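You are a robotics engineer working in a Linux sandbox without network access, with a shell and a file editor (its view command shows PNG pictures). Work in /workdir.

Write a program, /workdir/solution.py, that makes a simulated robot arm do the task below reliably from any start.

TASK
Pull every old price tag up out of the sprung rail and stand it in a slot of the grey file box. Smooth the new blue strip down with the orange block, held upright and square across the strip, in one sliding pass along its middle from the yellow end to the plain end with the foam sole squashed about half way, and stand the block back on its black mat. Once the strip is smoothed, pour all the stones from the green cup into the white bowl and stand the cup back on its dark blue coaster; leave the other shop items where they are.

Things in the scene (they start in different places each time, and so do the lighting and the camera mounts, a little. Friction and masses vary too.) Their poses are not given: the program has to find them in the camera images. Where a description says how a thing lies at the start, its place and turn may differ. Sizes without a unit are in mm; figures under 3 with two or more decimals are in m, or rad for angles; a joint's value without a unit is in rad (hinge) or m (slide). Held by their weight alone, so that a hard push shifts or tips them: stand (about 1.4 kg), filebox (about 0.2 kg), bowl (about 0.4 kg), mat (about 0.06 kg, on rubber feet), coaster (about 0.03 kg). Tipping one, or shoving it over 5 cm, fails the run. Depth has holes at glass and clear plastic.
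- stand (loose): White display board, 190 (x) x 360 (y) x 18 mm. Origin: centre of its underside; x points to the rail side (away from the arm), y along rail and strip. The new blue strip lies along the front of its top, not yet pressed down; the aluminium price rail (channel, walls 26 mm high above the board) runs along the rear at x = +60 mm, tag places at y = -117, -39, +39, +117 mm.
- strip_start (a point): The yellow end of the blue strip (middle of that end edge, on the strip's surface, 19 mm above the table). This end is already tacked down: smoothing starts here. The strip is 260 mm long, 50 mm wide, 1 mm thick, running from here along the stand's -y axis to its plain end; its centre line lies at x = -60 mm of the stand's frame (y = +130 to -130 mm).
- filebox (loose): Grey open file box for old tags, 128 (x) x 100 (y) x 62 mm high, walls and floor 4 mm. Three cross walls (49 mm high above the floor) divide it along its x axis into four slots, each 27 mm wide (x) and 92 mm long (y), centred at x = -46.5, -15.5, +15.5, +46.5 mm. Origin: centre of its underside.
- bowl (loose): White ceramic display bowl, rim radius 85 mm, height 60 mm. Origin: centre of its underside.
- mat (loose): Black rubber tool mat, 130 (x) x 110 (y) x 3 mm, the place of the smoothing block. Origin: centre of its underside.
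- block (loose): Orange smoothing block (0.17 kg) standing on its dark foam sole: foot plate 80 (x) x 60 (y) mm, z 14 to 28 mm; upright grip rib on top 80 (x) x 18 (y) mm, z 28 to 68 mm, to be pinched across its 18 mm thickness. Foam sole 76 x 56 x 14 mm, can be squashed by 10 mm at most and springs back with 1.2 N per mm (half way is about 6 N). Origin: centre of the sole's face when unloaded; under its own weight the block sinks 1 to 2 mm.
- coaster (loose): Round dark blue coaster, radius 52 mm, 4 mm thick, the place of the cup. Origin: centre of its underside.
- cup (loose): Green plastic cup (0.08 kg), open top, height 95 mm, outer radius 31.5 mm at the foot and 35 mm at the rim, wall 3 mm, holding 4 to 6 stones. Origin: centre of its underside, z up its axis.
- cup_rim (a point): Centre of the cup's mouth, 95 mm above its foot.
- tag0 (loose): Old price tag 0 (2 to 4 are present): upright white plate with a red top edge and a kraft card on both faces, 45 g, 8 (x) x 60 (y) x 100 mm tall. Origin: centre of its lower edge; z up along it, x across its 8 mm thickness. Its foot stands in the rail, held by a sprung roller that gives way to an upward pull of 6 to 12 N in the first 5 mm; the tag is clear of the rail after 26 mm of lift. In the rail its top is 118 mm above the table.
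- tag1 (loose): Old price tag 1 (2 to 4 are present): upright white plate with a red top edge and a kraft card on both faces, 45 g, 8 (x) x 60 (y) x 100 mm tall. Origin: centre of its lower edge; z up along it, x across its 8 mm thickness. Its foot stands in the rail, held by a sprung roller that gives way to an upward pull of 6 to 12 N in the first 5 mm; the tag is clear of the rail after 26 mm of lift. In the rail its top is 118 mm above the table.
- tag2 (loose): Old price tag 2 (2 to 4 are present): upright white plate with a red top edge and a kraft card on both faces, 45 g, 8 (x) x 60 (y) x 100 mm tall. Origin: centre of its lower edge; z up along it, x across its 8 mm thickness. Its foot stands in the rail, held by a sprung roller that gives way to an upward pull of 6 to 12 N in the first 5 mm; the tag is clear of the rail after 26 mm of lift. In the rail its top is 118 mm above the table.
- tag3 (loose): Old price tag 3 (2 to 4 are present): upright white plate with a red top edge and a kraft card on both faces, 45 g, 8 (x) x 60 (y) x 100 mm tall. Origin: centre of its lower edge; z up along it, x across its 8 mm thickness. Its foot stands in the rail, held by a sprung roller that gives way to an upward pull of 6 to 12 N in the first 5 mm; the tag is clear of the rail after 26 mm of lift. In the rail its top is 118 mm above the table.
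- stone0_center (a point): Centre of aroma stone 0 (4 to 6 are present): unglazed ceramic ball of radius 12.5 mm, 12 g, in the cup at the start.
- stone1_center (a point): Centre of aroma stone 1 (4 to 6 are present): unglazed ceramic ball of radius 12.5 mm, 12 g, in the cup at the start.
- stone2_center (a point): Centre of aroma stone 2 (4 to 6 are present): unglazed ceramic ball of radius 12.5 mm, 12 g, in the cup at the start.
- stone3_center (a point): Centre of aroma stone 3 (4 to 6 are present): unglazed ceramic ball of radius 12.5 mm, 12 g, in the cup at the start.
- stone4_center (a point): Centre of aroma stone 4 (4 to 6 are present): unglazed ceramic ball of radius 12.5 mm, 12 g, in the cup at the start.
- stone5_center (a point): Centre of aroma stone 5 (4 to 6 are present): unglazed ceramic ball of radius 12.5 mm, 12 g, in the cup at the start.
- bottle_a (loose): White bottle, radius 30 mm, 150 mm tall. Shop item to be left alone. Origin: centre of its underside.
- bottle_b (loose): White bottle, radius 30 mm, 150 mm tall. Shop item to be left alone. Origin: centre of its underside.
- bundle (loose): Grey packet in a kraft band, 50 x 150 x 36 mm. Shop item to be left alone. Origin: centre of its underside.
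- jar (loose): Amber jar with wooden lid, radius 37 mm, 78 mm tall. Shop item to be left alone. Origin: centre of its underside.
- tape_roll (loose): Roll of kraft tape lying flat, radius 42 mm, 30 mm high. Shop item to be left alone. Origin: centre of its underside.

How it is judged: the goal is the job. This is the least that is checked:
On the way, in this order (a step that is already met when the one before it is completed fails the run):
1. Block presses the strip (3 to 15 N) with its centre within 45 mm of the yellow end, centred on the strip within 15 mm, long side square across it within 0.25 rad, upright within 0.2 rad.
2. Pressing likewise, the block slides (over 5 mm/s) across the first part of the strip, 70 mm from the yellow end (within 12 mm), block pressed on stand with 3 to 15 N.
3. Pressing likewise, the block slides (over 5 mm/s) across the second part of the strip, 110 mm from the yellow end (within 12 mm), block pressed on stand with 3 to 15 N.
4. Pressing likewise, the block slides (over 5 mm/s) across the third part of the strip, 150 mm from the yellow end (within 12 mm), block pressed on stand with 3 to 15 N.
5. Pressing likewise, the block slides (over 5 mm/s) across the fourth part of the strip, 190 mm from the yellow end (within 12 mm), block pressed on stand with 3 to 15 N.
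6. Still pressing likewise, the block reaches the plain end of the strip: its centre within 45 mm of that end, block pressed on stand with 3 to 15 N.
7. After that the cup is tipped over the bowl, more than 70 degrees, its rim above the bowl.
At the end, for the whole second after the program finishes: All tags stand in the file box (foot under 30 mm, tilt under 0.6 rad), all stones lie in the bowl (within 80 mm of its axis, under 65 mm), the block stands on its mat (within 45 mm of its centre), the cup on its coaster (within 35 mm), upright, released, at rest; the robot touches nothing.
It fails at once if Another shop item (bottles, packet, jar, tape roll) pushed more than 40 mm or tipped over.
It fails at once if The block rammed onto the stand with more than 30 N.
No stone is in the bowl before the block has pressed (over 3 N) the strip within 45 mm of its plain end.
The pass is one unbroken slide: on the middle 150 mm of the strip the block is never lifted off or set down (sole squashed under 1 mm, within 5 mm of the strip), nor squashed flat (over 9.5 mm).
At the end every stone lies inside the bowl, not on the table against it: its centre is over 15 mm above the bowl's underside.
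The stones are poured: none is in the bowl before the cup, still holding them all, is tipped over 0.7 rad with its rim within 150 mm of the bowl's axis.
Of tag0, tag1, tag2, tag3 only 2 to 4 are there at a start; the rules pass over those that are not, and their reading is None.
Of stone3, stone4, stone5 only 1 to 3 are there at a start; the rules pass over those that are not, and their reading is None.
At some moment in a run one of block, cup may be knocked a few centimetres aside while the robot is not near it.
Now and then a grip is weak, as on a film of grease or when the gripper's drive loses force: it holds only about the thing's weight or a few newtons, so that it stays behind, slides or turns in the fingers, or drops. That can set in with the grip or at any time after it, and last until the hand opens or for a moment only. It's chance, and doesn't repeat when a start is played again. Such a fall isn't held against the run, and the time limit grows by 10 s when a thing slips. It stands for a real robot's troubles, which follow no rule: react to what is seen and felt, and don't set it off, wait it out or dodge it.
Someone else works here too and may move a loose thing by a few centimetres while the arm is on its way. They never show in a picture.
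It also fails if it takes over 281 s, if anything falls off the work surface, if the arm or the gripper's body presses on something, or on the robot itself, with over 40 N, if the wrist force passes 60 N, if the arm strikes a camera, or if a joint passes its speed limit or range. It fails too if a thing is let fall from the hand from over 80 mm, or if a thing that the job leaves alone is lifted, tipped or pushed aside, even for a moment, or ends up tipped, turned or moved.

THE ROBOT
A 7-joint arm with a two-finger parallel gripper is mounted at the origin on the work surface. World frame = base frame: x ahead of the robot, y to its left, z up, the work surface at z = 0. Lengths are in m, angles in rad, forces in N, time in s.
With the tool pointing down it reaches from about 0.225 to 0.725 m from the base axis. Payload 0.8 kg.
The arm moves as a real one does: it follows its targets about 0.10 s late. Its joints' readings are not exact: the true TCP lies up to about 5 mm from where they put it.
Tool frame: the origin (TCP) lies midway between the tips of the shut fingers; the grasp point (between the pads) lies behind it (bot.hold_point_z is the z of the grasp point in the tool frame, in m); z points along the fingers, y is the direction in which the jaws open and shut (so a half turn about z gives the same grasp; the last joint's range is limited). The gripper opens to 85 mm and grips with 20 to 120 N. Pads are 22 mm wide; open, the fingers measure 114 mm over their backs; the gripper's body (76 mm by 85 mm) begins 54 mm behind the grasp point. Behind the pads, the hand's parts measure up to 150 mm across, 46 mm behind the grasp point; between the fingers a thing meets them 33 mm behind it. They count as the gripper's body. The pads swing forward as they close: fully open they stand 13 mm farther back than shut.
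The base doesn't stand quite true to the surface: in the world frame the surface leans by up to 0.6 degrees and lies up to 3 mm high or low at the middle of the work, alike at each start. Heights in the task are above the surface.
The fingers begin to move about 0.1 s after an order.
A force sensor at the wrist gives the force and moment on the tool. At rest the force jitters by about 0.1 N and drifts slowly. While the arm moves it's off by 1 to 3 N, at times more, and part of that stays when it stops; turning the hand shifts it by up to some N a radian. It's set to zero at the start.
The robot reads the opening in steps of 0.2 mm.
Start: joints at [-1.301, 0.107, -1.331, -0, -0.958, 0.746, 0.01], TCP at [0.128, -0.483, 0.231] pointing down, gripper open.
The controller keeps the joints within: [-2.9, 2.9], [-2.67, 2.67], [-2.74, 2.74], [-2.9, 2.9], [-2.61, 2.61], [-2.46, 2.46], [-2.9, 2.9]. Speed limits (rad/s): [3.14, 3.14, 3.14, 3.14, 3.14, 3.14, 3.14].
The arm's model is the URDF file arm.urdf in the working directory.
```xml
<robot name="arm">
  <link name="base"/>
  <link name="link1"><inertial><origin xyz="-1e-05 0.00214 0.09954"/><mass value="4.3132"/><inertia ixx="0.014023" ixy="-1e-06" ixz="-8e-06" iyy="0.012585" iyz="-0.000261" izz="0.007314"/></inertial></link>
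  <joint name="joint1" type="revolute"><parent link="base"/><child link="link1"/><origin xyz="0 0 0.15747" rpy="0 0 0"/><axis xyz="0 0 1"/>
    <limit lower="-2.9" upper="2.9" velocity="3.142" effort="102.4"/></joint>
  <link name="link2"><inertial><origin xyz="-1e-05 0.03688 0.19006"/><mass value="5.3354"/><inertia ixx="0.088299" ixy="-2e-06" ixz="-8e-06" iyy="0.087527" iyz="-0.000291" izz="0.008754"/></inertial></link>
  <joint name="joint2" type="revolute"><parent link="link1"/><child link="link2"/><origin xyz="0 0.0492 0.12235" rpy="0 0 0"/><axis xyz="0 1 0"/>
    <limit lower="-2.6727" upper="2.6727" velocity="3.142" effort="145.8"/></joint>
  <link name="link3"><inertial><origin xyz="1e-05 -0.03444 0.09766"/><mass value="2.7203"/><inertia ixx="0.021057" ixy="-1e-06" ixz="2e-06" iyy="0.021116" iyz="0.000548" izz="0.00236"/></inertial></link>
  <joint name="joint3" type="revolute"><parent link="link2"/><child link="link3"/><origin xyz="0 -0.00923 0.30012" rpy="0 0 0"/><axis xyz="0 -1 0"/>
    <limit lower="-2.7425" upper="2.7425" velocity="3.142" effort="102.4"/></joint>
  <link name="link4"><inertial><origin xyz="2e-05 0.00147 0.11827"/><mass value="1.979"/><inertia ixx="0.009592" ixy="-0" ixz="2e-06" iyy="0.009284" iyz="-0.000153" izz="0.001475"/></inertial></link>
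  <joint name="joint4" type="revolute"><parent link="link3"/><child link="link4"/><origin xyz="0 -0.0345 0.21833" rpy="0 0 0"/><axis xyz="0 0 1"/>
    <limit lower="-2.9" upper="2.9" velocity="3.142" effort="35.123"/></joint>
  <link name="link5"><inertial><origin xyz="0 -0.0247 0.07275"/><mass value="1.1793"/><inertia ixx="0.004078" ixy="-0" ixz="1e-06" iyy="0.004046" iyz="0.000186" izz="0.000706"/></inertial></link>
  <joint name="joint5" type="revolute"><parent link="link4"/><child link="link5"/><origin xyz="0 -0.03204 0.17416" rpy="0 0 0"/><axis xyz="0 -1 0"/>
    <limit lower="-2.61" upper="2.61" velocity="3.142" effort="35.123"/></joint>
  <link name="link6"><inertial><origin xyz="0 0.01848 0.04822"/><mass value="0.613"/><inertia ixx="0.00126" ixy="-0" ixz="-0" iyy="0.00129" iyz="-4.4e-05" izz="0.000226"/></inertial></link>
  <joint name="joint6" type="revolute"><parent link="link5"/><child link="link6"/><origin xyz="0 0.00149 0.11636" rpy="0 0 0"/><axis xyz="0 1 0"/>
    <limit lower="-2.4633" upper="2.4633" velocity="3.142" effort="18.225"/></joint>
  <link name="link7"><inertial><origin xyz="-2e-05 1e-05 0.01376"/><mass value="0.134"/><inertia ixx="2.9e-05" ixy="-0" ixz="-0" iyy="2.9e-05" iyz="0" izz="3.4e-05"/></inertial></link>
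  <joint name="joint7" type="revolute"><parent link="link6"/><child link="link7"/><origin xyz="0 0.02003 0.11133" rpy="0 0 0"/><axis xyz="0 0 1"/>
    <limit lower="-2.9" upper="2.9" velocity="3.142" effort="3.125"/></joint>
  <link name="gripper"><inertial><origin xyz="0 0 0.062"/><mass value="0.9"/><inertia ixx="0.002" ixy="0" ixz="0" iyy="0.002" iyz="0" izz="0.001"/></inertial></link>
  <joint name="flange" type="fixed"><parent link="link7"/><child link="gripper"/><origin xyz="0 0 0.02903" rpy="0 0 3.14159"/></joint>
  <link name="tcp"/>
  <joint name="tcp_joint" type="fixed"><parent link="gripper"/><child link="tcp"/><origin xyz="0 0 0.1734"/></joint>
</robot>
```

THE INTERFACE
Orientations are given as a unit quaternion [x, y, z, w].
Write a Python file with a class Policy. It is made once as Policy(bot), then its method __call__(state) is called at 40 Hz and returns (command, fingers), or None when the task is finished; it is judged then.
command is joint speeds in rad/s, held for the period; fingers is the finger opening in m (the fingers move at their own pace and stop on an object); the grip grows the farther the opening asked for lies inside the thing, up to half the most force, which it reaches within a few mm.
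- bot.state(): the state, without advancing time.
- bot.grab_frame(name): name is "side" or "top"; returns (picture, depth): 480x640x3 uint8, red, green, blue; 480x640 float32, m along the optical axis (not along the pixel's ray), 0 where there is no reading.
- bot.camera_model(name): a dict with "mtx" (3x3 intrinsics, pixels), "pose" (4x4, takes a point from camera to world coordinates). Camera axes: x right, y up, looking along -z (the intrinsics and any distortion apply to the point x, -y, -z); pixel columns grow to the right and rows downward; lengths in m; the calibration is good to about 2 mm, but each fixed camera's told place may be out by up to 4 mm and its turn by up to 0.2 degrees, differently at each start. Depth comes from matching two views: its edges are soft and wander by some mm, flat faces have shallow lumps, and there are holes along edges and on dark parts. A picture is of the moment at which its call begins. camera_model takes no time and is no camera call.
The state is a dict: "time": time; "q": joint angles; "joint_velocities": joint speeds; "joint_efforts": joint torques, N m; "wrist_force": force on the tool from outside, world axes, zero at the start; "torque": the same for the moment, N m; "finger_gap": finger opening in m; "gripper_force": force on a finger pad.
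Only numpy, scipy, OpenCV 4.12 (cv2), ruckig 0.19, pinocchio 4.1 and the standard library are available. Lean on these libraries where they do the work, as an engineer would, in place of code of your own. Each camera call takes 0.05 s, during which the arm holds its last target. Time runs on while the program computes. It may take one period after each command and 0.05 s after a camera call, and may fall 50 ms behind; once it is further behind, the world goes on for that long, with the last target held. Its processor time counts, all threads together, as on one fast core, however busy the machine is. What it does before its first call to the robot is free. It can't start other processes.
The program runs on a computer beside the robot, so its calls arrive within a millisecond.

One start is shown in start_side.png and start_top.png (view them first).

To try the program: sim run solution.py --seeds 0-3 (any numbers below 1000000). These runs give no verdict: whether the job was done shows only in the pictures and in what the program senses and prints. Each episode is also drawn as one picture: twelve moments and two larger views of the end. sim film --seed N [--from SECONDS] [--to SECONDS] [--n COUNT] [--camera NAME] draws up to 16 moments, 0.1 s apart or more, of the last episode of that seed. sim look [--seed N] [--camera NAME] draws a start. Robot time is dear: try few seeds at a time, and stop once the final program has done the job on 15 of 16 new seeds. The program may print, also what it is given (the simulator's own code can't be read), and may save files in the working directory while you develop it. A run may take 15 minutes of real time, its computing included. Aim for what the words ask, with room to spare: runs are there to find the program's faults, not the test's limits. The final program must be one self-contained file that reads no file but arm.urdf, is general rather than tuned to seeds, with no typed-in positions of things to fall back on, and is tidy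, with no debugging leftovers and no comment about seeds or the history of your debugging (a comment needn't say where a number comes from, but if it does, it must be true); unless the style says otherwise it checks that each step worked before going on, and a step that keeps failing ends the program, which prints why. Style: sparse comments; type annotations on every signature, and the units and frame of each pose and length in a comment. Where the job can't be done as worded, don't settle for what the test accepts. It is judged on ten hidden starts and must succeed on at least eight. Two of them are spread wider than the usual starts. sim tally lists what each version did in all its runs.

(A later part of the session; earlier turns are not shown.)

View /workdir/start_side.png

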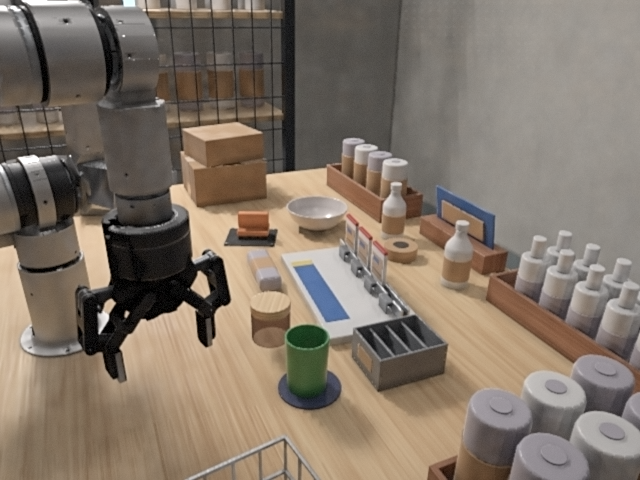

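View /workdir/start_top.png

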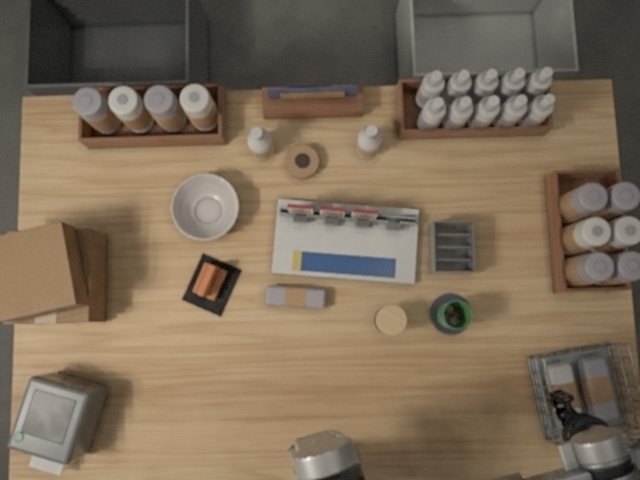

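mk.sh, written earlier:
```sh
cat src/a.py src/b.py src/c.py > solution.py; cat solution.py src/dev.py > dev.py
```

```bash
cd /workdir && wc -l src/*.py && cat src/a.py
```

```bash
cd /workdir && cat src/b.py
```

```bash
cd /workdir && head -c 29000 src/c.py
```

```bash
cd /workdir && tail -c +29001 src/c.py; cat src/dev.py src/inj1.py mk.sh fr.py rp.py
```

```text
  420 src/a.py
  572 src/b.py
  542 src/c.py
   31 src/dev.py
   11 src/inj1.py
 1576 total
"""Shop display job: file the old tags, smooth the new strip, pour the stones.

Lengths are in m, angles in rad, forces in N. A pose is a 4x4 matrix in the world frame unless a
comment says otherwise; a "height" is measured from the table's surface, which leans a little.
"""
from __future__ import annotations

import itertools
from collections import deque
from dataclasses import dataclass
from typing import Any, Callable, Generator, Iterator, Optional, Sequence

import cv2
import numpy as np
import pinocchio as pin
import ruckig
from scipy import ndimage
from scipy.interpolate import CubicSpline
from scipy.optimize import least_squares, minimize
from scipy.signal import find_peaks
from scipy.spatial.transform import Rotation

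cv2.setNumThreads(1)

Array = np.ndarray
Command = tuple[Array, float]  # joint speeds (rad/s), finger opening (m)
Steps = Generator[Command, None, Any]
Path = Callable[[float], Array]  # share of the way, 0..1 -> TCP pose (m, world)

DT = 0.025  # s
UP = np.array([0.0, 0.0, 1.0])


class Failure(Exception):
    """The job cannot go on."""


class Setback(Exception):
    """A step went wrong and may be tried again."""


# ---------------------------------------------------------------- geometry

def shift(x: float = 0.0, y: float = 0.0, z: float = 0.0) -> Array:
    """Translation by x, y, z (m, in the frame it is applied in)."""
    pose = np.eye(4)
    pose[:3, 3] = x, y, z
    return pose


def turn(axis: str, angle: float) -> Array:
    """Rotation by angle (rad) about the x, y or z axis of the frame it is applied in."""
    pose = np.eye(4)
    pose[:3, :3] = pin.utils.rotate(axis, float(angle))
    return pose


HALF_TURN = turn("z", np.pi)
DOWN = turn("x", np.pi)  # the tool pointing down, its jaws along y


def apply(pose: Array, points: Array) -> Array:
    """Points (m) of the pose's own frame, in its parent frame."""
    return points @ pose[:3, :3].T + pose[:3, 3]


def wrap(angle: float) -> float:
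    return (angle + np.pi) % (2 * np.pi) - np.pi


def heading(vector: Array) -> float:
    """Direction (rad) of a vector about the z axis."""
    return float(np.arctan2(vector[1], vector[0]))


def apart(a: Array, b: Array) -> float:
    """Horizontal distance (m) between two poses."""
    return float(np.linalg.norm(a[:2, 3] - b[:2, 3]))


def rectangle(length: float, width: float, z: float) -> Array:
    """Corners (m, a thing's own frame) of a centred, level rectangle."""
    return np.array([[i * length / 2, j * width / 2, z] for i, j in ((1, 1), (-1, 1), (-1, -1), (1, -1))])


def circle(radius: float, z: float) -> Array:
    """Points (m, a thing's own frame) on a centred, level circle."""
    angles = np.linspace(0, 2 * np.pi, 32, endpoint=False)
    return np.c_[radius * np.cos(angles), radius * np.sin(angles), np.full(32, z)]


@dataclass(frozen=True)
class Shape:
    name: str
    hull: Array  # m, own frame: the points that span the outline seen from above
    round: bool

    @property
    def reach(self) -> float:
        """Greatest horizontal distance (m) from its origin."""
        return float(np.linalg.norm(self.hull[:, :2], axis=1).max())


STAND = Shape("stand", np.r_[rectangle(0.19, 0.36, 0.0), rectangle(0.19, 0.36, 0.018)], False)
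STRIP = Shape("strip", rectangle(0.05, 0.26, 0.019), False)
BOX = Shape("file box", np.r_[rectangle(0.128, 0.1, 0.0), rectangle(0.128, 0.1, 0.062)], False)
BOWL = Shape("bowl", np.r_[circle(0.035, 0.0), circle(0.085, 0.06)], True)
MAT = Shape("mat", rectangle(0.13, 0.11, 0.003), False)
BLOCK = Shape("block", np.r_[rectangle(0.08, 0.06, 0.016), rectangle(0.08, 0.06, 0.03),
                             rectangle(0.08, 0.018, 0.07)], False)
COASTER = Shape("coaster", circle(0.052, 0.004), True)
CUP = Shape("cup", np.r_[circle(0.0315, 0.004), circle(0.035, 0.099)], True)

# m, stand frame
STRIP_X, STRIP_Z, STRIP_HALF = -0.06, 0.019, 0.13
RAIL_X, RAIL_Z = 0.06, 0.018
# m, file box frame
SLOTS, BOX_FLOOR = (-0.0465, -0.0155, 0.0155, 0.0465), 0.004
# m, each thing's own frame
TAG_THICKNESS, TAG_WIDTH, TAG_HEIGHT = 0.008, 0.06, 0.1
CUP_HEIGHT, CUP_RADIUS, BOWL_HEIGHT = 0.095, 0.035, 0.06
MAT_TOP, COASTER_TOP = 0.003, 0.004


# ---------------------------------------------------------------- vision

def grown(mask: Array, size: int) -> Array:
    return cv2.dilate(mask.astype(np.uint8), np.ones((size, size), np.uint8)) > 0


def closed(mask: Array, size: int) -> Array:
    return ~grown(~grown(mask, size), size)


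def opened(mask: Array, size: int) -> Array:
    return grown(~grown(~mask, size), size)


class Grid:
    """Square cells over the arm's workspace; rows run along world x, columns along world y."""

    LOW, HIGH = np.array([-0.1, -0.85]), np.array([0.95, 0.85])  # m, world

    def __init__(self, cell: float) -> None:
        self.cell = cell  # m
        self.shape = tuple(np.round((self.HIGH - self.LOW) / cell).astype(int))

    def index(self, points: Array) -> tuple[Array, Array]:
        """Cells of points (m, world); those outside fall on the border."""
        cells = np.round((points[..., :2] - self.LOW) / self.cell).astype(int)
        cells = np.clip(cells, 0, np.array(self.shape) - 1)
        return cells[..., 0], cells[..., 1]


class Camera:
    def __init__(self, bot: Any, name: str) -> None:
        model = bot.camera_model(name)
        self.bot, self.name = bot, name
        self.mtx = np.array(model["mtx"])  # pixels
        self.pose = np.array(model["pose"]) @ turn("x", np.pi)  # m, camera (y down, z ahead) to world
        rows, cols = np.mgrid[:480, :640]
        pixels = np.dstack([cols, rows, np.ones_like(rows)])
        self.rays = (pixels @ (self.pose[:3, :3] @ np.linalg.inv(self.mtx)).T).astype(np.float32)
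        self.table = np.eye(4)  # m, world: the surface as this camera sees it, z along its normal
        self.white = np.zeros(2, np.float32)  # log(red / green) and log(blue / green) of the stand
        self._calibrate(self.look(4))

    def _calibrate(self, view: View) -> None:
        points = view.points[view.in_reach & view.between(-0.02, 0.02)][::9].astype(float)
        terms = np.c_[points[:, :2], np.ones(len(points))]
        keep = np.ones(len(points), bool)
        for band in (0.01, 0.007, 0.005, 0.005):  # m
            plane = np.linalg.lstsq(terms[keep], points[keep, 2], rcond=None)[0]
            keep = np.abs(terms @ plane - points[:, 2]) < band
        self.table = shift(z=plane[2]) @ turn("x", plane[1]) @ turn("y", -plane[0])
        height = apply(np.linalg.inv(self.table), view.points)[..., 2]
        board = view.in_reach & (np.abs(height - RAIL_Z) < 0.005) & (view.red - view.blue < 0.25)
        self.white = np.array([np.median(view.red[board]), np.median(view.blue[board])])

    def look(self, frames: int) -> View:
        shots = [self.bot.grab_frame(self.name) for _ in range(frames)]
        picture = sum(shot[0].astype(np.float32) for shot in shots) / frames
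        readings = sum((shot[1] > 0).astype(np.float32) for shot in shots)
        return View(self, picture, sum(shot[1] for shot in shots) / np.maximum(readings, 1))

    def project(self, points: Array) -> Array:
        """Pixels (column, row) of points (m, world)."""
        pixels = (points - self.pose[:3, 3]) @ self.pose[:3, :3] @ self.mtx.T
        return pixels[:, :2] / pixels[:, 2:]

    def on_table(self, x: float, y: float, yaw: float) -> Array:
        """Pose (world) of a thing that stands at x, y (m, table frame), turned by yaw."""
        return self.table @ shift(x, y) @ turn("z", yaw)


class View:
    """One picture, with colours taken as log ratios against white so that shadows drop out."""

    def __init__(self, camera: Camera, picture: Array, depth: Array) -> None:
        self.camera, self.depth = camera, depth  # m
        self.valid = depth > 0
        self.points = camera.rays * depth[..., None] + camera.pose[:3, 3].astype(np.float32)  # m, world
        normal = camera.table[:3, 2].astype(np.float32)
        self.height = self.points @ normal - np.float32(normal @ camera.table[:3, 3])  # m
        self.height[~self.valid] = np.nan
        x, y = self.points[..., 0], self.points[..., 1]
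        self.in_reach = self.valid & (x > 0.15) & (x * x + y * y < 0.75 ** 2)
        r, g, b = cv2.split(cv2.log(cv2.GaussianBlur(picture, (0, 0), 0.7) + np.float32(4)))
        self.red, self.blue = r - g - camera.white[0], b - g - camera.white[1]
        self.light = picture[..., 1]
        self.is_green = (self.red + self.blue < -0.14) & (self.red < 0.03)
        self.is_blue = (self.blue - self.red > 0.2) & (self.blue > 0.08)
        self.is_red = (self.red > 0.17) & (self.blue > -0.22 * self.red)
        self.is_orange = (self.red > 0.25) & ~self.is_red
        self.is_grey = (self.red - self.blue < 0.19) & ~self.is_green & ~self.is_blue
        self.is_wood = (self.red - self.blue > 0.23) & (self.red < 0.25) & ~self.is_red & ~self.is_green

    def between(self, low: float, high: float) -> Array:
        """Pixels whose height lies between low and high (m)."""
        return (self.height > low) & (self.height < high)

    def masks(self, shape: Shape) -> tuple[Array, Array]:
        """Pixels that look like the shape, and pixels of whatever may be hiding it."""
        tall = self.height > 0.125
        low = ~(self.height > 0.03)
        wood = self.is_wood.astype(np.float32)
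        wood_light = cv2.blur(self.light * wood, (51, 51)) / (cv2.blur(wood, (51, 51)) + 1e-3)
        if shape is STRIP:
            yellow = (self.blue < -0.14) & (self.red < 0.11)
            return closed((self.is_blue | yellow) & low & ~(self.height < 0.009), 7), tall
        if shape is BOX:
            walls = grown(closed(self.between(0.035, 0.072), 13), 7)
            grey = (self.red - self.blue < 0.24) & ~self.is_green & ~self.is_blue
            return closed(grey & walls, 9) & walls, grown(self.height > 0.078, 7)
        if shape is BOWL:
            return closed(self.is_grey & (self.light > 0.65 * np.median(self.light[self.in_reach][::16])) & ~tall, 3), tall
        if shape is BLOCK:
            return closed(self.is_orange & ~grown(self.is_red, 3) & grown(self.between(0.018, 0.11), 5), 3), tall
        if shape is CUP:
            return closed(self.is_green & self.between(0.004, 0.15), 21), self.height > 0.15
        above = grown(ndimage.uniform_filter(np.nan_to_num(self.height), 3) > 0.015, 5)
        dark = (self.light < 0.68 * wood_light) & ~above
        bluish = (self.blue > 0.0) & (self.blue - self.red > 0.06)
        core = bluish if shape is COASTER else self.is_grey & ~grown(bluish & (self.blue > 0.08), 5)
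        return dark & grown(opened(core & dark, 2), 7), above

    def locate(self, shape: Shape, near: Optional[Array] = None) -> Optional[Array]:
        """Pose (m, world) of the upright shape, up to its symmetry, near an earlier pose if one is given."""
        own, hidden = self.masks(shape)
        guess, score = self._search(shape, own, hidden, near)
        if score < 0.2:
            return None
        lift = 0.0  # m: a dropped block or cup may stand on something
        if shape is BLOCK or shape is CUP:
            points = self.cloud(own, self.camera.on_table(*guess))
            heights = points[np.linalg.norm(points[:, :2], axis=1) < shape.reach, 2]
            if len(heights) < 100:
                return None
            lift = np.percentile(heights, 95) - shape.hull[:, 2].max()
            lift = lift if lift > 0.008 else 0.0
        return self._fit_outline(shape, guess, lift, own, hidden)

    def _search(self, shape: Shape, own: Array, hidden: Array, near: Optional[Array]) -> tuple[Array, float]:
        """Best x, y (m, table frame) and yaw of the shape's footprint in the mask, and its score."""
        cell, low, size = 0.005, np.array([0.13, -0.6]), np.array([130, 240])  # m, m in the table frame, cells
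        half = int(shape.reach / cell) + 4
        corners = np.array([[0, 0], [1, 0], [1, 1], [0, 1]]) * size
        level = np.c_[low + corners * cell, np.full(4, np.mean(shape.hull[:, 2]))]
        warp = cv2.getPerspectiveTransform(np.float32(self.camera.project(apply(self.camera.table, level))),
                                           np.float32(corners + half))
        likeness = np.where(own, 1, np.where(hidden, 0.4, 0))
        clutter = np.maximum(likeness, self.height > 0.012) if shape is BOX else likeness
        likeness, clutter = (cv2.warpPerspective(np.float32(picture), warp, (size + 2 * half).tolist())
                             for picture in (likeness, clutter))
        cells = low + cell * np.dstack(np.meshgrid(np.arange(size[0]), np.arange(size[1])))
        allowed = None if near is None else np.uint8(np.linalg.norm(cells - near[:2, 3], axis=2) < 0.1)
        best, best_score = np.zeros(3), -1.0
        yaws = np.arange(-9, 9) * np.pi / 18
        if shape is BOX and near is not None:
            yaws = heading(near[:, 0]) + yaws[6:13]
        for yaw in [0.0] if shape.round else yaws:
            outline = apply(turn("z", yaw), shape.hull)[:, :2] / cell + half
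            inside = np.zeros((2 * half + 1, 2 * half + 1), np.float32)
            cv2.fillConvexPoly(inside, cv2.convexHull(np.round(outline).astype(np.int32)), 1.0)
            border = cv2.dilate(inside, np.ones((7, 7), np.uint8)) - inside
            scores = (cv2.matchTemplate(likeness, inside / inside.sum(), cv2.TM_CCORR)
                      - 0.7 * cv2.matchTemplate(clutter, border / border.sum(), cv2.TM_CCORR))
            _, score, _, at = cv2.minMaxLoc(scores, allowed)
            if score > best_score:
                best, best_score = np.r_[low + np.array(at) * cell, yaw], score
        return best, best_score

    def _fit_outline(self, shape: Shape, guess: Array, lift: float, own: Array, hidden: Array) -> Optional[Array]:
        """Refine x, y (m, table frame) and yaw until the outline of the shape, raised by lift (m), fits the mask."""
        rest = ~own & ~hidden
        edge = np.concatenate([
            np.argwhere((own[1:] & rest[:-1]) | (rest[1:] & own[:-1])) + [0.5, 0.0],
            np.argwhere((own[:, 1:] & rest[:, :-1]) | (rest[:, 1:] & own[:, :-1])) + [0.0, 0.5]])[:, ::-1]

        def placed(params: Array) -> Array:
            return self.camera.on_table(params[0], params[1], 0.0 if shape.round else params[2]) @ shift(z=lift)

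        def outside(params: Array, pixels: Array) -> Array:
            hull = shape.hull.copy()
            if shape is CUP:  # its rim fixes its place; its foot is free to be off, as when it stands askew
                hull[hull[:, 2] < CUP_HEIGHT / 2, :2] += params[4:]
            corners = self.camera.project(apply(placed(params), hull))
            corners = corners[cv2.convexHull(np.float32(corners), returnPoints=False)[:, 0]]
            sides = np.roll(corners, -1, axis=0) - corners
            normals = np.c_[sides[:, 1], -sides[:, 0]] / np.linalg.norm(sides, axis=1)[:, None]
            return (pixels @ normals.T - np.sum(corners * normals, axis=1)).max(axis=1) - params[3]

        def residuals(params: Array, pixels: Array) -> Array:
            return np.r_[outside(params, pixels), (1.5 if shape is CUP else 0.3) * params[3], 0.01 * (params[2] - guess[2]), 150 * params[4:]]

        params = np.r_[guess, 0.0, 0.0, 0.0]  # then the mask's swelling by blur (pixels) and the foot's offset (m)
        for band, noise in ((6.0, 2.0), (2.5, 0.7)):  # pixels
            near = edge[np.abs(outside(params, edge)) < band]
            if len(near) < 25:
                return None
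            params = least_squares(residuals, params, args=(near,), loss="cauchy", f_scale=noise,
                                   x_scale=[0.002, 0.002, 0.03, 1.0, 0.002, 0.002], max_nfev=15).x
        if np.mean(np.abs(outside(params, near)) < 1.2) < 0.55:
            return None
        return placed(params)

    def locate_stand(self, near: Optional[Array]) -> Optional[Array]:
        """Pose (m, world) of the stand from its strip; an earlier pose or else the yellow end says which way round."""
        strip = self.locate(STRIP)
        if strip is None:
            return None
        ends = self.camera.project(apply(strip, np.array([[0, 0.118, STRIP_Z], [0, -0.118, STRIP_Z]])))
        first, second = (self.blue[int(round(row)), int(round(col))] for col, row in ends)
        right_way = first < second if near is None else strip[:3, 0] @ near[:3, 0] > 0
        return strip @ (np.eye(4) if right_way else HALF_TURN) @ shift(x=-STRIP_X)

    def cloud(self, mask: Array, frame: Array) -> Array:
        """Points of the masked pixels (m, in the given frame)."""
        return apply(np.linalg.inv(frame), self.points[mask & self.valid])

    def at_height(self, mask: Array, frame: Array, z: float) -> Array:
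        """Where the masked pixels' rays cross the level z of the given frame (m, in that frame)."""
        eye = apply(np.linalg.inv(frame), self.camera.pose[:3, 3])
        rays = self.camera.rays[mask] @ frame[:3, :3]
        return eye + rays * ((z - eye[2]) / rays[:, 2:])

    def rail_tags(self, stand: Array) -> list[Array]:
        """Poses (m, world) of the tags in the rail, from their red top edges; stand is its pose (m, world)."""
        labels, count = ndimage.label(self.is_red & grown(self.between(0.09, 0.16), 3))
        tags = []
        for edge in (labels == label for label in range(1, count + 1)):
            if np.sum(edge & self.valid) < 25:
                continue
            top = np.percentile(self.cloud(edge, stand)[:, 2], 90)
            top = top if top > RAIL_Z + TAG_HEIGHT + 0.006 else RAIL_Z + TAG_HEIGHT
            xs, ys, _ = self.at_height(edge, stand, top).T
            x, (first, last) = np.median(xs) - RAIL_X, np.percentile(ys, [3, 97])
            if abs(x) < 0.04 and max(-first, last) < 0.2 and last - first > 0.035:
                lean = np.arcsin(x / TAG_HEIGHT) * (abs(x) > 0.007)  # one that has fallen back in is loose
                for y in np.linspace(first, last, 2 * max(1, round((last - first) / 0.07)) + 1)[1::2]:
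                    tags.append(stand @ shift(RAIL_X, y, top - TAG_HEIGHT) @ turn("y", lean))
        return tags

    def lying_tag(self) -> Optional[Array]:
        """Pose (m, world) of a tag that lies on its face, its x axis upward; None if there is none."""
        low = ~grown((self.height > 0.07) | opened(self.is_orange, 5) | self.is_green, 5)
        redness = np.clip((self.red + 0.8 * self.blue - 0.04) / 0.12, 0, 1) * (self.red > 0.08) * low
        kraftness = np.clip((self.red - self.blue) / 0.25, 0, 1) * low
        whiteness = np.clip(1.2 - (np.abs(self.red) + np.abs(self.blue)) / 0.25, 0, 1) * low

        def patch(along: tuple[float, float], across: Sequence[float]) -> Array:  # m from the face's middle
            return np.array([[x, y, 0.0] for x in np.arange(*along, 0.004) for y in across])

        parts = ((redness, patch((0.051, 0.052), np.linspace(-0.029, 0.029, 15))),
                 (kraftness, patch((-0.014, 0.011), (-0.017, -0.006, 0.006, 0.017))),
                 (whiteness, np.r_[patch((-0.024, 0.042), (-0.027, 0.027)), patch((-0.046, -0.024), (-0.012, 0.012))]))

        def face(params: Array) -> Array:  # the red band's x, y (m, table frame), and the yaw
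            return self.camera.on_table(*params) @ shift(x=-0.051, z=0.015)

        def mismatch(params: Array) -> float:
            return 1 - float(np.prod([ndimage.map_coordinates(
                picture, self.camera.project(apply(face(params), points)).T[::-1], order=1).mean()
                for picture, points in parts]))

        labels, count = ndimage.label(grown(redness > 0.5, 3))
        fits = []
        for label in range(1, count + 1):
            band = self.at_height((labels == label) & (redness > 0.5), self.camera.table, 0.015)[:, :2]
            if 8 < len(band) < 300 and np.linalg.norm(band.mean(axis=0)) < 0.82:
                guess = min((np.r_[band.mean(axis=0), yaw] for yaw in np.arange(60) * np.pi / 30), key=mismatch)
                simplex = guess + np.r_[np.zeros((1, 3)), np.diag([0.004, 0.004, 0.08])]
                fits.append(minimize(mismatch, guess, method="Nelder-Mead",
                                     options={"initial_simplex": simplex, "maxfev": 90}))
        best = min(fits, key=lambda fit: fit.fun, default=None)
        return None if best is None or best.fun > 0.73 else self._settle_tag(face(best.x))

    def _settle_tag(self, seen: Array) -> Array:
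        """Pose (m, world) of a lying tag whose face shows at seen (m, world; x towards its top), by its depth."""
        face = np.zeros(self.depth.shape, np.uint8)
        cv2.fillConvexPoly(face, np.int32(self.camera.project(apply(seen, rectangle(0.075, 0.04, 0.0)))), 1)
        x, y, z = self.cloud(face > 0, seen).T
        rise, roll, middle = np.linalg.lstsq(np.c_[x, y, np.ones(len(x))], z, rcond=None)[0]
        rise, roll = (np.arctan(slope) * (abs(slope) > 0.09) for slope in (rise, roll))
        eye = apply(np.linalg.inv(seen), self.camera.pose[:3, 3])
        centre = seen @ shift(*(eye * middle / eye[2])) @ turn("y", -rise) @ turn("x", roll)
        return centre @ turn("y", np.pi / 2) @ HALF_TURN @ shift(x=-TAG_THICKNESS / 2, z=-TAG_HEIGHT / 2)

    def filed_tags(self, box: Array) -> int:
        """How many tags stand in the box (pose: m, world), from the stripes that their red edges make."""
        tops = self.is_red & grown(self.between(0.08, 0.12), 3)
        x, y, _ = self.at_height(tops, box, BOX_FLOOR + TAG_HEIGHT - 0.004).T
        redness, _ = np.histogram(x, np.arange(-0.1, 0.1, 0.001), weights=(self.red[tops] - 0.17) * (np.abs(y) < 0.05))
        return len(find_peaks(ndimage.gaussian_filter1d(redness, 2.5), prominence=0.35)[0])

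    def stones_in(self, cup: Array) -> bool:
        """Whether anything that is not green shows through the mouth of the cup (pose: m, world)."""
        mouth = np.zeros(self.depth.shape, np.uint8)
        cv2.fillConvexPoly(mouth, np.int32(self.camera.project(apply(cup, circle(0.027, CUP_HEIGHT)))), 1)
        return int(np.sum((mouth > 0) & (self.red > -0.03) & (self.red + self.blue > -0.2))) > 12
```

```text

    def has_moved(self, before: View, shape: Shape, pose: Array) -> bool:
        """Whether the shape has left the pose (m, world) it had in the earlier view."""
        foot = np.r_[shape.hull, shape.hull * [1, 1, 0]]
        region = np.zeros(self.depth.shape, np.uint8)
        cv2.fillConvexPoly(region, cv2.convexHull(np.int32(self.camera.project(apply(pose, foot)))), 1)
        was_on_it = (cv2.dilate(region, np.ones((7, 7), np.uint8)) > 0) & before.valid & ~before.is_wood
        was_on_it &= before.height < shape.hull[:, 2].max() + 0.008
        was_on_it &= np.linalg.norm(before.points[..., :2] - pose[:2, 3], axis=2) < shape.reach + 0.01
        bare = self.is_wood & (self.height < 0.01) & (self.red - self.blue > before.red - before.blue + 0.1)
        if shape is MAT or shape is COASTER:
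            bare &= self.light > 1.4 * before.light
        uncovered = was_on_it & (bare | (self.depth > before.depth + 0.02))
        return int(opened(uncovered, 2).sum()) > 30


def cup_slip(views: Sequence[View], cup: Array, pivot: Array) -> tuple[float, float]:
    """How far the cup has turned (rad) about the y axis of pivot and slid (m) along its own axis.

    cup and pivot are poses (m, world) as the first view's camera sees them; (0, 0) if the cup is hidden.
    """
    clouds = [apply(views[0].camera.table, view.cloud(opened(view.is_green, 3), view.camera.table))
              for view in views]
    clouds = [points[np.linalg.norm(points - pivot[:3, 3], axis=1) < 0.125][::3] for points in clouds]
    clouds = [points for points in clouds if len(points) > 30]
    if not clouds:
        return 0.0, 0.0
    to_cup, to_pivot = np.linalg.inv(cup) @ pivot, np.linalg.inv(pivot)

    def residuals(params: Array) -> Array:  # the turn, the slide, then each camera's offset in x and y
        points = np.concatenate([cloud + [*offset, 0] for cloud, offset in zip(clouds, params[2:].reshape(-1, 2))])
        x, y, z = apply(shift(z=-params[1]) @ to_cup @ turn("y", -params[0]) @ to_pivot, points).T
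        radial, along = np.hypot(x, y), np.clip(z, 0.002, CUP_HEIGHT - 0.002)
        wall = np.hypot(radial - (0.031 + 0.0035 * along / CUP_HEIGHT), z - along)
        foot = np.hypot(z, np.maximum(0, radial - 0.031))
        return np.r_[np.minimum(wall, foot), params[1:]]

    lengths = 1 + 2 * len(clouds)
    fits = [least_squares(residuals, np.r_[angle, np.zeros(lengths)], loss="soft_l1", f_scale=0.003,
                          x_scale=np.r_[0.05, np.full(lengths, 0.003)], max_nfev=15)
            for angle in (0.0, -0.7, 0.7, -1.5, 1.5)]
    angle, slide = min(fits, key=lambda fit: fit.cost * (1 + abs(fit.x[0]) / 4)).x[:2]
    return float(angle), float(slide)


class Relief:
    """Highest point (m, world z) seen in each cell of the workspace."""

    def __init__(self) -> None:
        self.grid = Grid(0.01)
        self.top = np.zeros(self.grid.shape, np.float32)
        self.floors: dict[float, Array] = {}  # m: by a ball's radius, the lowest z of its centre in each cell

    def update(self, view: View, arm_pixels: Array) -> None:
        points = view.points[view.valid & ~arm_pixels & ~grown(view.height > 0.3, 11)]
        points = points[np.hypot(points[:, 0], points[:, 1]) > 0.16]  # not the arm's own base
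        seen = np.full(self.grid.shape, -np.inf, np.float32)
        np.maximum.at(seen, self.grid.index(points), points[:, 2])
        self.top = np.where(np.isfinite(seen), np.maximum(seen, 0), self.top)
        self.floors = {}

    def erase(self, pose: Array, radius: float) -> None:
        """Forget the thing within radius (m) of a pose (m, world), which is about to be taken."""
        row, col = self.grid.index(pose[:3, 3])
        cv2.circle(self.top, (int(col), int(row)), round(radius / self.grid.cell), 0.0, -1)
        self.floors = {}

    def room(self, centres: Array, radius: float) -> float:
        """Least height (m) over the scene of balls of this radius (m) at the centres (m, world)."""
        if radius not in self.floors:
            half = int(radius / self.grid.cell)
            squares = np.sum((np.mgrid[-half:half + 1, -half:half + 1] * self.grid.cell) ** 2, axis=0)
            self.floors[radius] = ndimage.grey_dilation(self.top, footprint=squares <= radius ** 2,
                                                        structure=np.sqrt(np.maximum(radius ** 2 - squares, 0)))
        return float(np.min(centres[:, 2] - self.floors[radius][self.grid.index(centres)]))

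    def highest(self, points: Array, radius: float) -> float:
        """Highest z (m) within radius of any of the points (m, world)."""
        near = np.zeros(self.grid.shape, np.uint8)
        for row, col in zip(*self.grid.index(points)):
            cv2.circle(near, (int(col), int(row)), int(np.ceil(radius / self.grid.cell)), 1, -1)
        return float(self.top[near > 0].max())


# ---------------------------------------------------------------- arm

class Arm:
    LIMITS = np.array([2.8, 2.0, 2.6, 2.6, 2.0, 2.0, 2.8])  # rad, kept clear of stops and of itself
    REST = np.array([0.0, 0.3, -1.5, 0.0, -0.8, 0.7, 0.0])  # rad
    REST_PULL = np.array([0.0, 0.3, 0.5, 0.5, 1.0, 1.0, 0.0])
    # m, tool frame: centres of the balls that cover the hand, by radius
    HAND = {0.022: np.array([[0, y, z] for y, z in ((0.05, -0.03), (0.056, -0.065), (0.045, -0.095))
                             for y in (y, -y)]),
            0.05: np.array([[0, 0, z] for z in (-0.11, -0.15, -0.19, -0.24)])}
    LINK_RADIUS = 0.07  # m
    SHOULDER, STRETCH, HAND_LENGTH = 0.28, 0.775, 0.314  # m: world z, most from there to the wrist, wrist to TCP
    MOTORS = ((3, 0.05), (3, 0.11), (5, 0.04), (6, -0.03))  # joint, m along its y axis: housings that stick out

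    def __init__(self) -> None:
        self.model = pin.buildModelFromUrdf("arm.urdf")
        self.data = self.model.createData()
        self.frame = self.model.getFrameId("tcp")
        self.bias = np.zeros(3)  # m, world: the TCP as the top camera sees it, less the joints' reading

    def tcp(self, q: Array) -> Array:
        """TCP pose (m, world)."""
        pin.framesForwardKinematics(self.model, self.data, q)
        pose = self.data.oMf[self.frame].homogeneous
        pose[:3, 3] += self.bias
        return pose

    def within_reach(self, pose: Array) -> Array:
        """The TCP pose (m, world), a downward hand leaning outward just enough where the arm is too short."""
        out = np.hypot(pose[0, 3], pose[1, 3])
        wrist = pose[:3, 3] - self.HAND_LENGTH * pose[:3, 2] - self.SHOULDER * UP
        excess = np.linalg.norm(wrist) - self.STRETCH
        if excess <= 0 or pose[2, 2] > -0.95:
            return pose
        leaning = pose.copy()
        axis = np.cross(pose[:3, 3], UP) / out
        leaning[:3, :3] = pin.exp3(min(0.3, excess / self.HAND_LENGTH) * axis) @ pose[:3, :3]
        return leaning

    def solve(self, pose: Array, q: Array, rounds: int, relax: float) -> tuple[Array, bool]:
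        """Joints near q for a TCP pose (m, world), eased towards the rest posture, and if they reach it."""
        pose = self.within_reach(pose)
        for step in range(rounds + 3):
            now = self.tcp(q)
            error = np.concatenate([pose[:3, 3] - now[:3, 3], 0.3 * pin.log3(pose[:3, :3] @ now[:3, :3].T)])
            size = np.linalg.norm(error)
            if step >= rounds and size < 2e-5:
                break
            jac = pin.computeFrameJacobian(self.model, self.data, q, self.frame, pin.LOCAL_WORLD_ALIGNED)
            jac[3:] *= 0.3
            pull = self.REST_PULL * (self.REST - q)
            pull[2] -= 2 * max(0.0, q[2] + 0.8)  # straighten the wrist before the elbow
            ease = relax * pull * (step < rounds)
            error *= min(1.0, 0.1 / max(size, 1e-9))
            q = q + ease + jac.T @ np.linalg.solve(jac @ jac.T + 2e-5 * np.eye(6), error - jac @ ease)
        return q, bool(size < 5e-4 and np.all(np.abs(q) < self.LIMITS) and q[2] < -0.25)

    def posture(self, pose: Array) -> Optional[Array]:
        """Joints for a TCP pose (m, world) found afresh from the rest posture; None if out of reach."""
        q = self.REST.copy()
        q[0] = heading(pose[:3, 3] - 0.3 * pose[:3, 2])
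        q[6] = heading((self.tcp(q)[:3, :3].T @ pose[:3, :3])[:, 0])
        q, reached = self.solve(pose, q, 12, 0.4)
        return q if reached else None

    def track(self, path: Path, q: Array, samples: int) -> Optional[Array]:
        """Joints at even shares along a path that starts at q; None if the arm cannot follow it."""
        joints = [q]
        for share in np.linspace(0, 1, samples + 1)[1:]:
            pose = path(share)
            stride = np.linalg.norm(pin.log6(np.linalg.inv(self.tcp(q)) @ pose).vector * [1, 1, 1, 0.3, 0.3, 0.3])
            q, reached = self.solve(pose, q, 2, min(0.4, 6 * stride))
            if not reached or np.abs(q - joints[-1]).max() > 0.5:
                return None
            joints.append(q)
        return np.array(joints)

    def balls(self, q: Array) -> dict[float, Array]:
        """Centres (m, world) of balls that cover the hand and the links, by radius."""
        tcp = self.tcp(q)
        joints = np.array([self.data.oMi[i].translation for i in range(2, 7)])
        links = np.linspace(joints[:-1], joints[1:], 5).reshape(-1, 3)
        motors = [self.data.oMi[joint].act(np.array([0, y, 0])) for joint, y in self.MOTORS]
        return {self.LINK_RADIUS: np.r_[links, motors],
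                **{radius: apply(tcp, at) for radius, at in self.HAND.items()}}

    def self_clearance(self, balls: dict[float, Array]) -> float:
        """Least distance (m) from the hand's balls to the base column and the shoulder on top of it."""
        room = np.inf
        for radius in self.HAND:
            x, y, z = balls[radius].T
            shoulder = np.sqrt(x * x + y * y + (z - self.SHOULDER) ** 2) - 0.14
            room = min(room, np.min(np.minimum(np.hypot(x, y) - 0.09, shoulder)) - radius)
        return float(room)

    def pixels(self, q: Array, camera: Camera, loaded: bool) -> Array:
        """Mask of the pixels that the arm, and its load if it has one, may cover."""
        mask = np.zeros(camera.rays.shape[:2], np.uint8)
        load = {0.055 if loaded else 0.015: self.tcp(q)[:3, 3] - np.outer([0.0, 0.04 * loaded], UP)}
        for radius, centres in {**self.balls(q), **load}.items():
            depths = (centres - camera.pose[:3, 3]) @ camera.pose[:3, 2]
            for (col, row), depth in zip(camera.project(centres), depths):
                cv2.circle(mask, (int(col), int(row)), int((radius + 0.012) * camera.mtx[0, 0] / depth), 1, -1)
        return mask > 0


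def straight(start: Array, goal: Array) -> Path:
    """Straight line between two poses (m, world)."""
    spin = pin.log3(goal[:3, :3] @ start[:3, :3].T)

    def path(share: float) -> Array:
        pose = start + share * (goal - start)
        pose[:3, :3] = pin.exp3(share * spin) @ start[:3, :3]
        return pose
    return path


def swing(start: Array, goal: Array, long_way: bool) -> Path:
    """Path round the base between two poses (m, world); the hand turns about the vertical either way."""
    first, last = heading(start[:3, 3]), heading(goal[:3, 3])
    start, goal = turn("z", -first) @ start, turn("z", -last) @ goal
    quat = Rotation.from_matrix(goal[:3, :3] @ start[:3, :3].T).as_quat()
    yaw = wrap(2 * np.arctan2(quat[2], quat[3]))
    yaw -= 2 * np.pi * np.sign(yaw) * long_way
    unturned = goal.copy()
    unturned[:3, :3] = turn("z", -yaw)[:3, :3] @ goal[:3, :3]
    line = straight(start, unturned)

    def path(share: float) -> Array:
        pose = line(share)
        pose[:3, :3] = turn("z", share * yaw)[:3, :3] @ pose[:3, :3]
        return turn("z", first + share * (last - first)) @ pose
    return path


def extent(path: Path) -> tuple[float, float]:
    """Length (m) and rotation (rad) of a path, at the rate of its fastest part."""
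    poses = [path(share) for share in np.linspace(0, 1, 9)]
    pairs = list(zip(poses, poses[1:]))
    return (8 * max(np.linalg.norm(b[:3, 3] - a[:3, 3]) for a, b in pairs),
            8 * max(np.linalg.norm(pin.log3(b[:3, :3] @ a[:3, :3].T)) for a, b in pairs))


def timing(speed: float, acceleration: float) -> Iterator[float]:
    """Shares of the way from 0 to 1, one per period, within a speed and an acceleration (shares/s, /s^2)."""
    request, trajectory = ruckig.InputParameter(1), ruckig.Trajectory(1)
    request.current_position, request.target_position = [0.0], [1.0]
    request.max_velocity, request.max_acceleration = [speed], [acceleration]
    request.max_jerk = [8 * acceleration]
    ruckig.Ruckig(1).calculate(request, trajectory)
    for tick in range(1, int(trajectory.duration / DT) + 2):
        yield trajectory.at_time(min(tick * DT, trajectory.duration))[0][0]


def ranked(options: Sequence[Any], cost: Callable[[Any], float]) -> list[Any]:
    """The options of finite cost, cheapest first."""
    costs = [cost(option) for option in options]
    return [options[i] for i in np.argsort(costs) if np.isfinite(costs[i])]


@dataclass
class Load:
    name: str
    width: float  # m: the fingers' opening on it
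    hang: float  # m: how far it may reach below the TCP


class Robot:
    """Motion, touch and sight; its Steps methods yield one command per period."""

    CRUISE = 0.17  # m, world z: the empty hand travels no lower
    FIRM = 20.0  # N on a pad: the least of a sound grip
    BUMP = 24.0  # N at the wrist: more than any part of the job takes

    def __init__(self, bot: Any) -> None:
        self.arm, self.relief = Arm(), Relief()
        self.state = bot.state()
        self.q = np.array(self.state["q"])  # rad: the joints' target
        self.fingers = 0.085  # m: the opening asked for
        self.load: Optional[Load] = None
        self.faltered = False  # the grip on the load has been felt to weaken
        self.top, self.side = Camera(bot, "top"), Camera(bot, "side")
        middle = np.array([0.5, 0.0, 0.0])  # m, table frame
        self.arm.bias[2] = (apply(self.top.table, middle)[2] - apply(self.side.table, middle)[2]) / 2

    @property
    def pose(self) -> Array:
        """Target TCP pose (m, world)."""
        return self.arm.tcp(self.q)

    @property
    def actual(self) -> Array:
        """Measured TCP pose (m, world)."""
        return self.arm.tcp(np.array(self.state["q"]))

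    @property
    def force(self) -> Array:
        """N, world axes."""
        return np.array(self.state["wrist_force"])

    @property
    def gap(self) -> float:
        """Finger opening (m)."""
        return float(self.state["finger_gap"])

    @property
    def firm(self) -> bool:
        return bool(self.state["gripper_force"] > self.FIRM)

    # ---- planning

    def plan(self, path: Path, q: Array) -> Optional[Array]:
        length, angle = extent(path)
        return self.arm.track(path, q, int(max(3, length / 0.02, angle / 0.08)))

    def rehearse(self, paths: Sequence[Path], q: Array) -> Optional[Array]:
        """Joints along paths followed in turn from q; None if the arm cannot follow them."""
        joints = np.array([q])
        for path in paths:
            more = self.plan(path, joints[-1])
            if more is None:
                return None
            joints = np.r_[joints, more]
        return joints

    def clearance(self, joints: Sequence[Array]) -> float:
        """Least room (m) that the arm has at these joints, over the scene and from itself."""
        room = np.inf
        for q in joints:
            balls = self.arm.balls(q)
            room = min(room, self.arm.self_clearance(balls),
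                       *(self.relief.room(centres, radius) for radius, centres in balls.items()))
        return room

    def strain(self, poses: Sequence[Array]) -> float:
        """How hard the TCP poses (m, world) are to take up; infinite if out of reach or too tight."""
        joints = []
        for pose in poses:
            joints.append(self.arm.posture(pose))
            if joints[-1] is None:
                return np.inf
        room = self.clearance(joints)
        if room < 0.005:
            return np.inf
        bend = np.max((np.abs(joints) / Arm.LIMITS)[:, 2:], axis=0)
        stretch = max(0.0, np.max(np.array(joints)[:, 2]) + 0.9)
        return float(np.sum(bend ** 6) + 2 * stretch + 40 * max(0.0, 0.025 - room))

    def route(self, q: Array, goal: Array, load: Optional[Load]) -> Optional[tuple[list[Path], Array]]:
        """Paths up, across and down from q to a pose (m, world), and the joints on arrival."""
        start = self.arm.tcp(q)
        way = swing(start, goal, False)
        ground = self.relief.highest(np.array([way(share)[:3, 3] for share in np.linspace(0, 1, 30)]), 0.055)
        lowest = max(self.CRUISE, ground + 0.03) if load is None else ground + load.hang + 0.02
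        for level, long_way in itertools.product(lowest + np.array([0.0, 0.04, 0.1]), (False, True)):
            first, last = (shift(z=max(0.0, level - pose[2, 3])) @ pose for pose in (start, goal))
            paths = [straight(start, first), swing(first, last, long_way), straight(last, goal)]
            joints = [np.array([q])]
            while len(joints) <= len(paths) and joints[-1] is not None:
                joints.append(self.plan(paths[len(joints) - 1], joints[-1][-1]))
            if joints[-1] is not None and self.clearance(joints[2][::2]) > 0.01:
                return paths, joints[-1][-1]
        return None

    def workable(self, q: Array, load: Optional[Load], paths: Sequence[Path]) -> Optional[Array]:
        """Joints after travelling from q to the paths and following them; None if that cannot be done."""
        route = self.route(q, paths[0](0.0), load)
        joints = None if route is None else self.rehearse(paths, route[1])
        return None if joints is None or self.clearance(joints[::2]) < 0.0 else joints[-1]

    def either_way(self, *poses: Array) -> Array:
        """The first of these TCP poses (m, world) or its half turn, whichever suits the wrist in them all."""
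        def wrist(flip: Array) -> float:
            joints = [self.arm.posture(pose @ flip) for pose in poses]
            if any(q is None or abs(q[6]) > 2.6 for q in joints):
                return np.inf
            return abs(joints[0][6] - self.q[6]) + max(abs(q[6]) for q in joints)

        flips = ranked([np.eye(4), HALF_TURN], wrist)
        if not flips:
            raise Setback("the place is out of reach")
        return poses[0] @ flips[0]

    # ---- moving

    def tick(self, q: Array) -> Steps:
        speeds = (q - self.q) / DT
        speeds /= max(1.0, np.abs(speeds).max() / 2.4)
        self.q = self.q + speeds * DT
        yield speeds, self.fingers
        self.faltered = self.load is not None and (self.faltered or not self.firm)
        if self.load is not None and self.gap < 0.5 * self.load.width:
            name, self.load = self.load.name, None
            yield from self.brake(speeds)
            raise Setback(f"the {name} slipped out of the fingers")

    def brake(self, speeds: Array) -> Steps:
        """Come to rest from these joint speeds (rad/s)."""
        for share in np.linspace(0.85, 0.0, 7):
            yield from self.tick(self.q + share * speeds * DT)

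    def halt(self) -> Steps:
        """Stop where the arm is, rather than at the target that it lags."""
        here = np.array(self.state["q"])
        while np.abs(here - self.q).max() > 1e-9:
            yield from self.tick(here)

    def step_to(self, pose: Array) -> Steps:
        """One period's move to a nearby pose (m, world)."""
        yield from self.tick(self.arm.solve(pose, self.q, 1, 0.0)[0])

    def wait(self, seconds: float) -> Steps:
        for _ in range(round(seconds / DT)):
            yield from self.tick(self.q)

    def wake(self) -> Steps:
        """Stir every joint, since they start a little off the controller's target, and take up their readings."""
        start = self.q
        for share in timing(3.0, 12.0):
            yield from self.tick(start + share * np.array([0.04, -0.05, 0.04, 0.04, 0.04, 0.04, 0.04]))
        yield from self.wait(0.5)
        self.q = np.array(self.state["q"])

    def follow(self, path: Path, speed: float = 0.4, spin: float = 1.4,
               stop: Optional[Callable[[], bool]] = None) -> Steps:
        """Follow a path within speed (m/s) and spin (rad/s); True if stop ended it early."""
        length, angle = extent(path)
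        if length < 1e-4 and angle < 1e-3:
            return False
        joints = self.plan(path, self.q)
        if joints is None:
            raise Setback("the arm cannot follow the path")
        spline = CubicSpline(np.linspace(0, 1, len(joints)), joints)
        swept = np.abs(np.diff(joints, axis=0)).max() * (len(joints) - 1)  # rad
        push = 1.0 if self.load is None else 0.7  # m/s^2
        bump = max(self.BUMP, np.linalg.norm(self.force) + 6)
        for share in timing(1 / max(length / speed, angle / spin, swept / 1.8), push / max(length, swept / 4)):
            yield from self.tick(spline(share))
            if stop is not None and stop():
                yield from self.halt()
                return True
            if np.linalg.norm(self.force) > bump:
                yield from self.halt()
                raise Setback("the hand met something in its way")
        return False

    def line(self, goal: Array, speed: float = 0.3, stop: Optional[Callable[[], bool]] = None) -> Steps:
        """Straight move to a pose (m, world) at speed (m/s); True if stop ended it early."""
        return (yield from self.follow(straight(self.pose, goal), speed, stop=stop))

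    def lift(self, height: float, speed: float = 0.3) -> Steps:
        """Go straight up by height (m) at speed (m/s)."""
        yield from self.line(shift(z=height) @ self.pose, speed)

    def travel(self, goal: Array) -> Steps:
        """Go over everything to a pose (m, world)."""
        route = self.route(self.q, goal, self.load)
        if route is None:
            raise Setback("there is no route to the next place")
        for path in route[0]:
            yield from self.follow(path, 0.45 if self.load is None else 0.3)

    # ---- touch

    def feel(self, seconds: float = 0.2) -> Steps:
        """Mean wrist force (N, world axes) with the arm at rest."""
        forces = []
        for _ in range(round(seconds / DT)):
            yield from self.tick(self.q)
            forces.append(self.force)
        return np.mean(forces, axis=0)

    def touch(self, goal: Array, speed: float, limit: float) -> Steps:
        """Straight move to a pose (m, world) at speed (m/s) that ends if resisted with limit (N); True if it was."""
        yield from self.wait(0.1)
        way = goal[:3, 3] - self.pose[:3, 3]
        way /= np.linalg.norm(way) + 1e-9
        zero = yield from self.feel(0.15)
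        recent = deque([zero], maxlen=2)

        def resisted() -> bool:
            recent.append(self.force)
            change = zero - np.mean(recent, axis=0)
            return bool(change @ way > limit or np.linalg.norm(change) > limit + 6)

        if (yield from self.line(goal, speed, resisted)):
            return True
        yield from self.wait(0.2)
        return resisted()

    def open(self, opening: float) -> Steps:
        """Set the fingers to an opening (m), letting go of any load."""
        self.load, self.fingers = None, opening
        for _ in range(40):
            yield from self.tick(self.q)
            if abs(self.gap - opening) < 0.002:
                break

    def centre(self, first: float, last: float) -> Steps:
        """Close slowly from one opening (m) to another, giving way along the jaws to what they meet.

        Returns the way given (m, world), which is the camera's error in that direction.
        """
        zero = yield from self.feel()
        start, given = self.pose, 0.0  # m along the jaws
        closing = round((first - last) / 0.022 / DT)  # periods
        for tick in range(closing + 24):
            self.fingers = max(last, first + (last - first) * tick / closing)
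            push = (self.force - zero) @ start[:3, 1]  # N
            given += np.clip(0.005 * (push - np.clip(push, -0.4, 0.4)), -0.015, 0.015) * DT
            yield from self.step_to(start @ shift(y=given))
            if abs(push) < 0.4 and (self.firm or tick > closing + 6):
                break
        return given * start[:3, 1]

    def correct(self, error: Array) -> None:
        """Take up an error (m, world) between the top camera and the arm, unless it is too large to be one."""
        if np.linalg.norm(error) < 0.012:
            self.arm.bias += error

    def grip(self, load: Load) -> Steps:
        """Close on the load and check that the fingers hold it firmly."""
        self.fingers = 0.0
        gaps = []
        while len(gaps) < 10 or (gaps[-6] - gaps[-1] > 0.0003 and len(gaps) < 80):
            yield from self.tick(self.q)
            gaps.append(self.gap)
        if abs(self.gap - load.width) > 0.003 + 0.05 * load.width:
            raise Setback(f"the fingers missed the {load.name}")
        if not self.firm:
            raise Setback(f"the grip on the {load.name} is weak")
        self.load = load

    def lift_off(self, height: float, speed: float) -> Steps:
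        """Raise the load by height (m) at speed (m/s); if the grip weakens, put it back and let go."""
        start, name = self.pose, self.load.name
        yield from self.line(shift(z=height) @ start, speed, lambda: self.faltered)
        if self.faltered:
            yield from self.put_back(start)
            raise Setback(f"the grip on the {name} weakened")

    def put_back(self, start: Array) -> Steps:
        """Lower the load towards the TCP pose (m, world) it was taken at until it stands, and let go."""
        yield from self.touch(start, 0.04, 2.0)
        yield from self.open(min(0.085, self.gap + 0.018))

    def back_out(self) -> Steps:
        """Get clear of whatever the hand was doing."""
        if self.load is not None:
            yield from self.lift(0.03, 0.1)
            return
        if self.fingers < self.gap + 0.004:
            yield from self.open(min(0.085, max(0.024, self.gap + 0.016)))
        if self.pose[2, 3] < self.CRUISE:
            yield from self.line(self.pose @ shift(z=-0.06), 0.12)

    # ---- sight

    def hides(self, q: Array, points: Array) -> bool:
        """Whether the arm at q would hide any of the points (m, world) from the top camera."""
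        cols, rows = np.clip(self.top.project(points), 0, [639, 479]).astype(int).T
        return bool(self.arm.pixels(q, self.top, self.load is not None)[rows, cols].any())

    def uncover(self, points: Array) -> Steps:
        """Move until the top camera sees the points (m, world)."""
        if not self.hides(self.q, points):
            return
        now = self.pose
        bearing, reach = heading(now[:3, 3]), float(np.linalg.norm(now[:2, 3]))
        rise = max(0.0, self.CRUISE - now[2, 3])
        poses = [turn("z", angle) @ shift(x=radius - reach, z=rise) @ turn("z", -bearing) @ now
                 for angle in np.linspace(-1.2, 1.2, 13) for radius in (0.28, 0.4, 0.52)]
        for pose in sorted(poses, key=lambda pose: apart(pose, now)):
            q = self.arm.posture(pose)
            if q is None or self.hides(q, points):
                continue
            pose[2, 3] = max(pose[2, 3], self.relief.highest(pose[None, :3, 3], 0.08) + 0.1)
            route = self.route(self.q, pose, self.load)
            if route is not None and not self.hides(route[1], points):
                yield from self.travel(pose)
                return

    def look(self) -> Steps:
        """A view from the top camera, once the arm has come to rest."""
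        yield from self.wait(0.15)
        view = self.top.look(2)
        self.relief.update(view, self.arm.pixels(self.q, self.top, self.load is not None))
        return view
```

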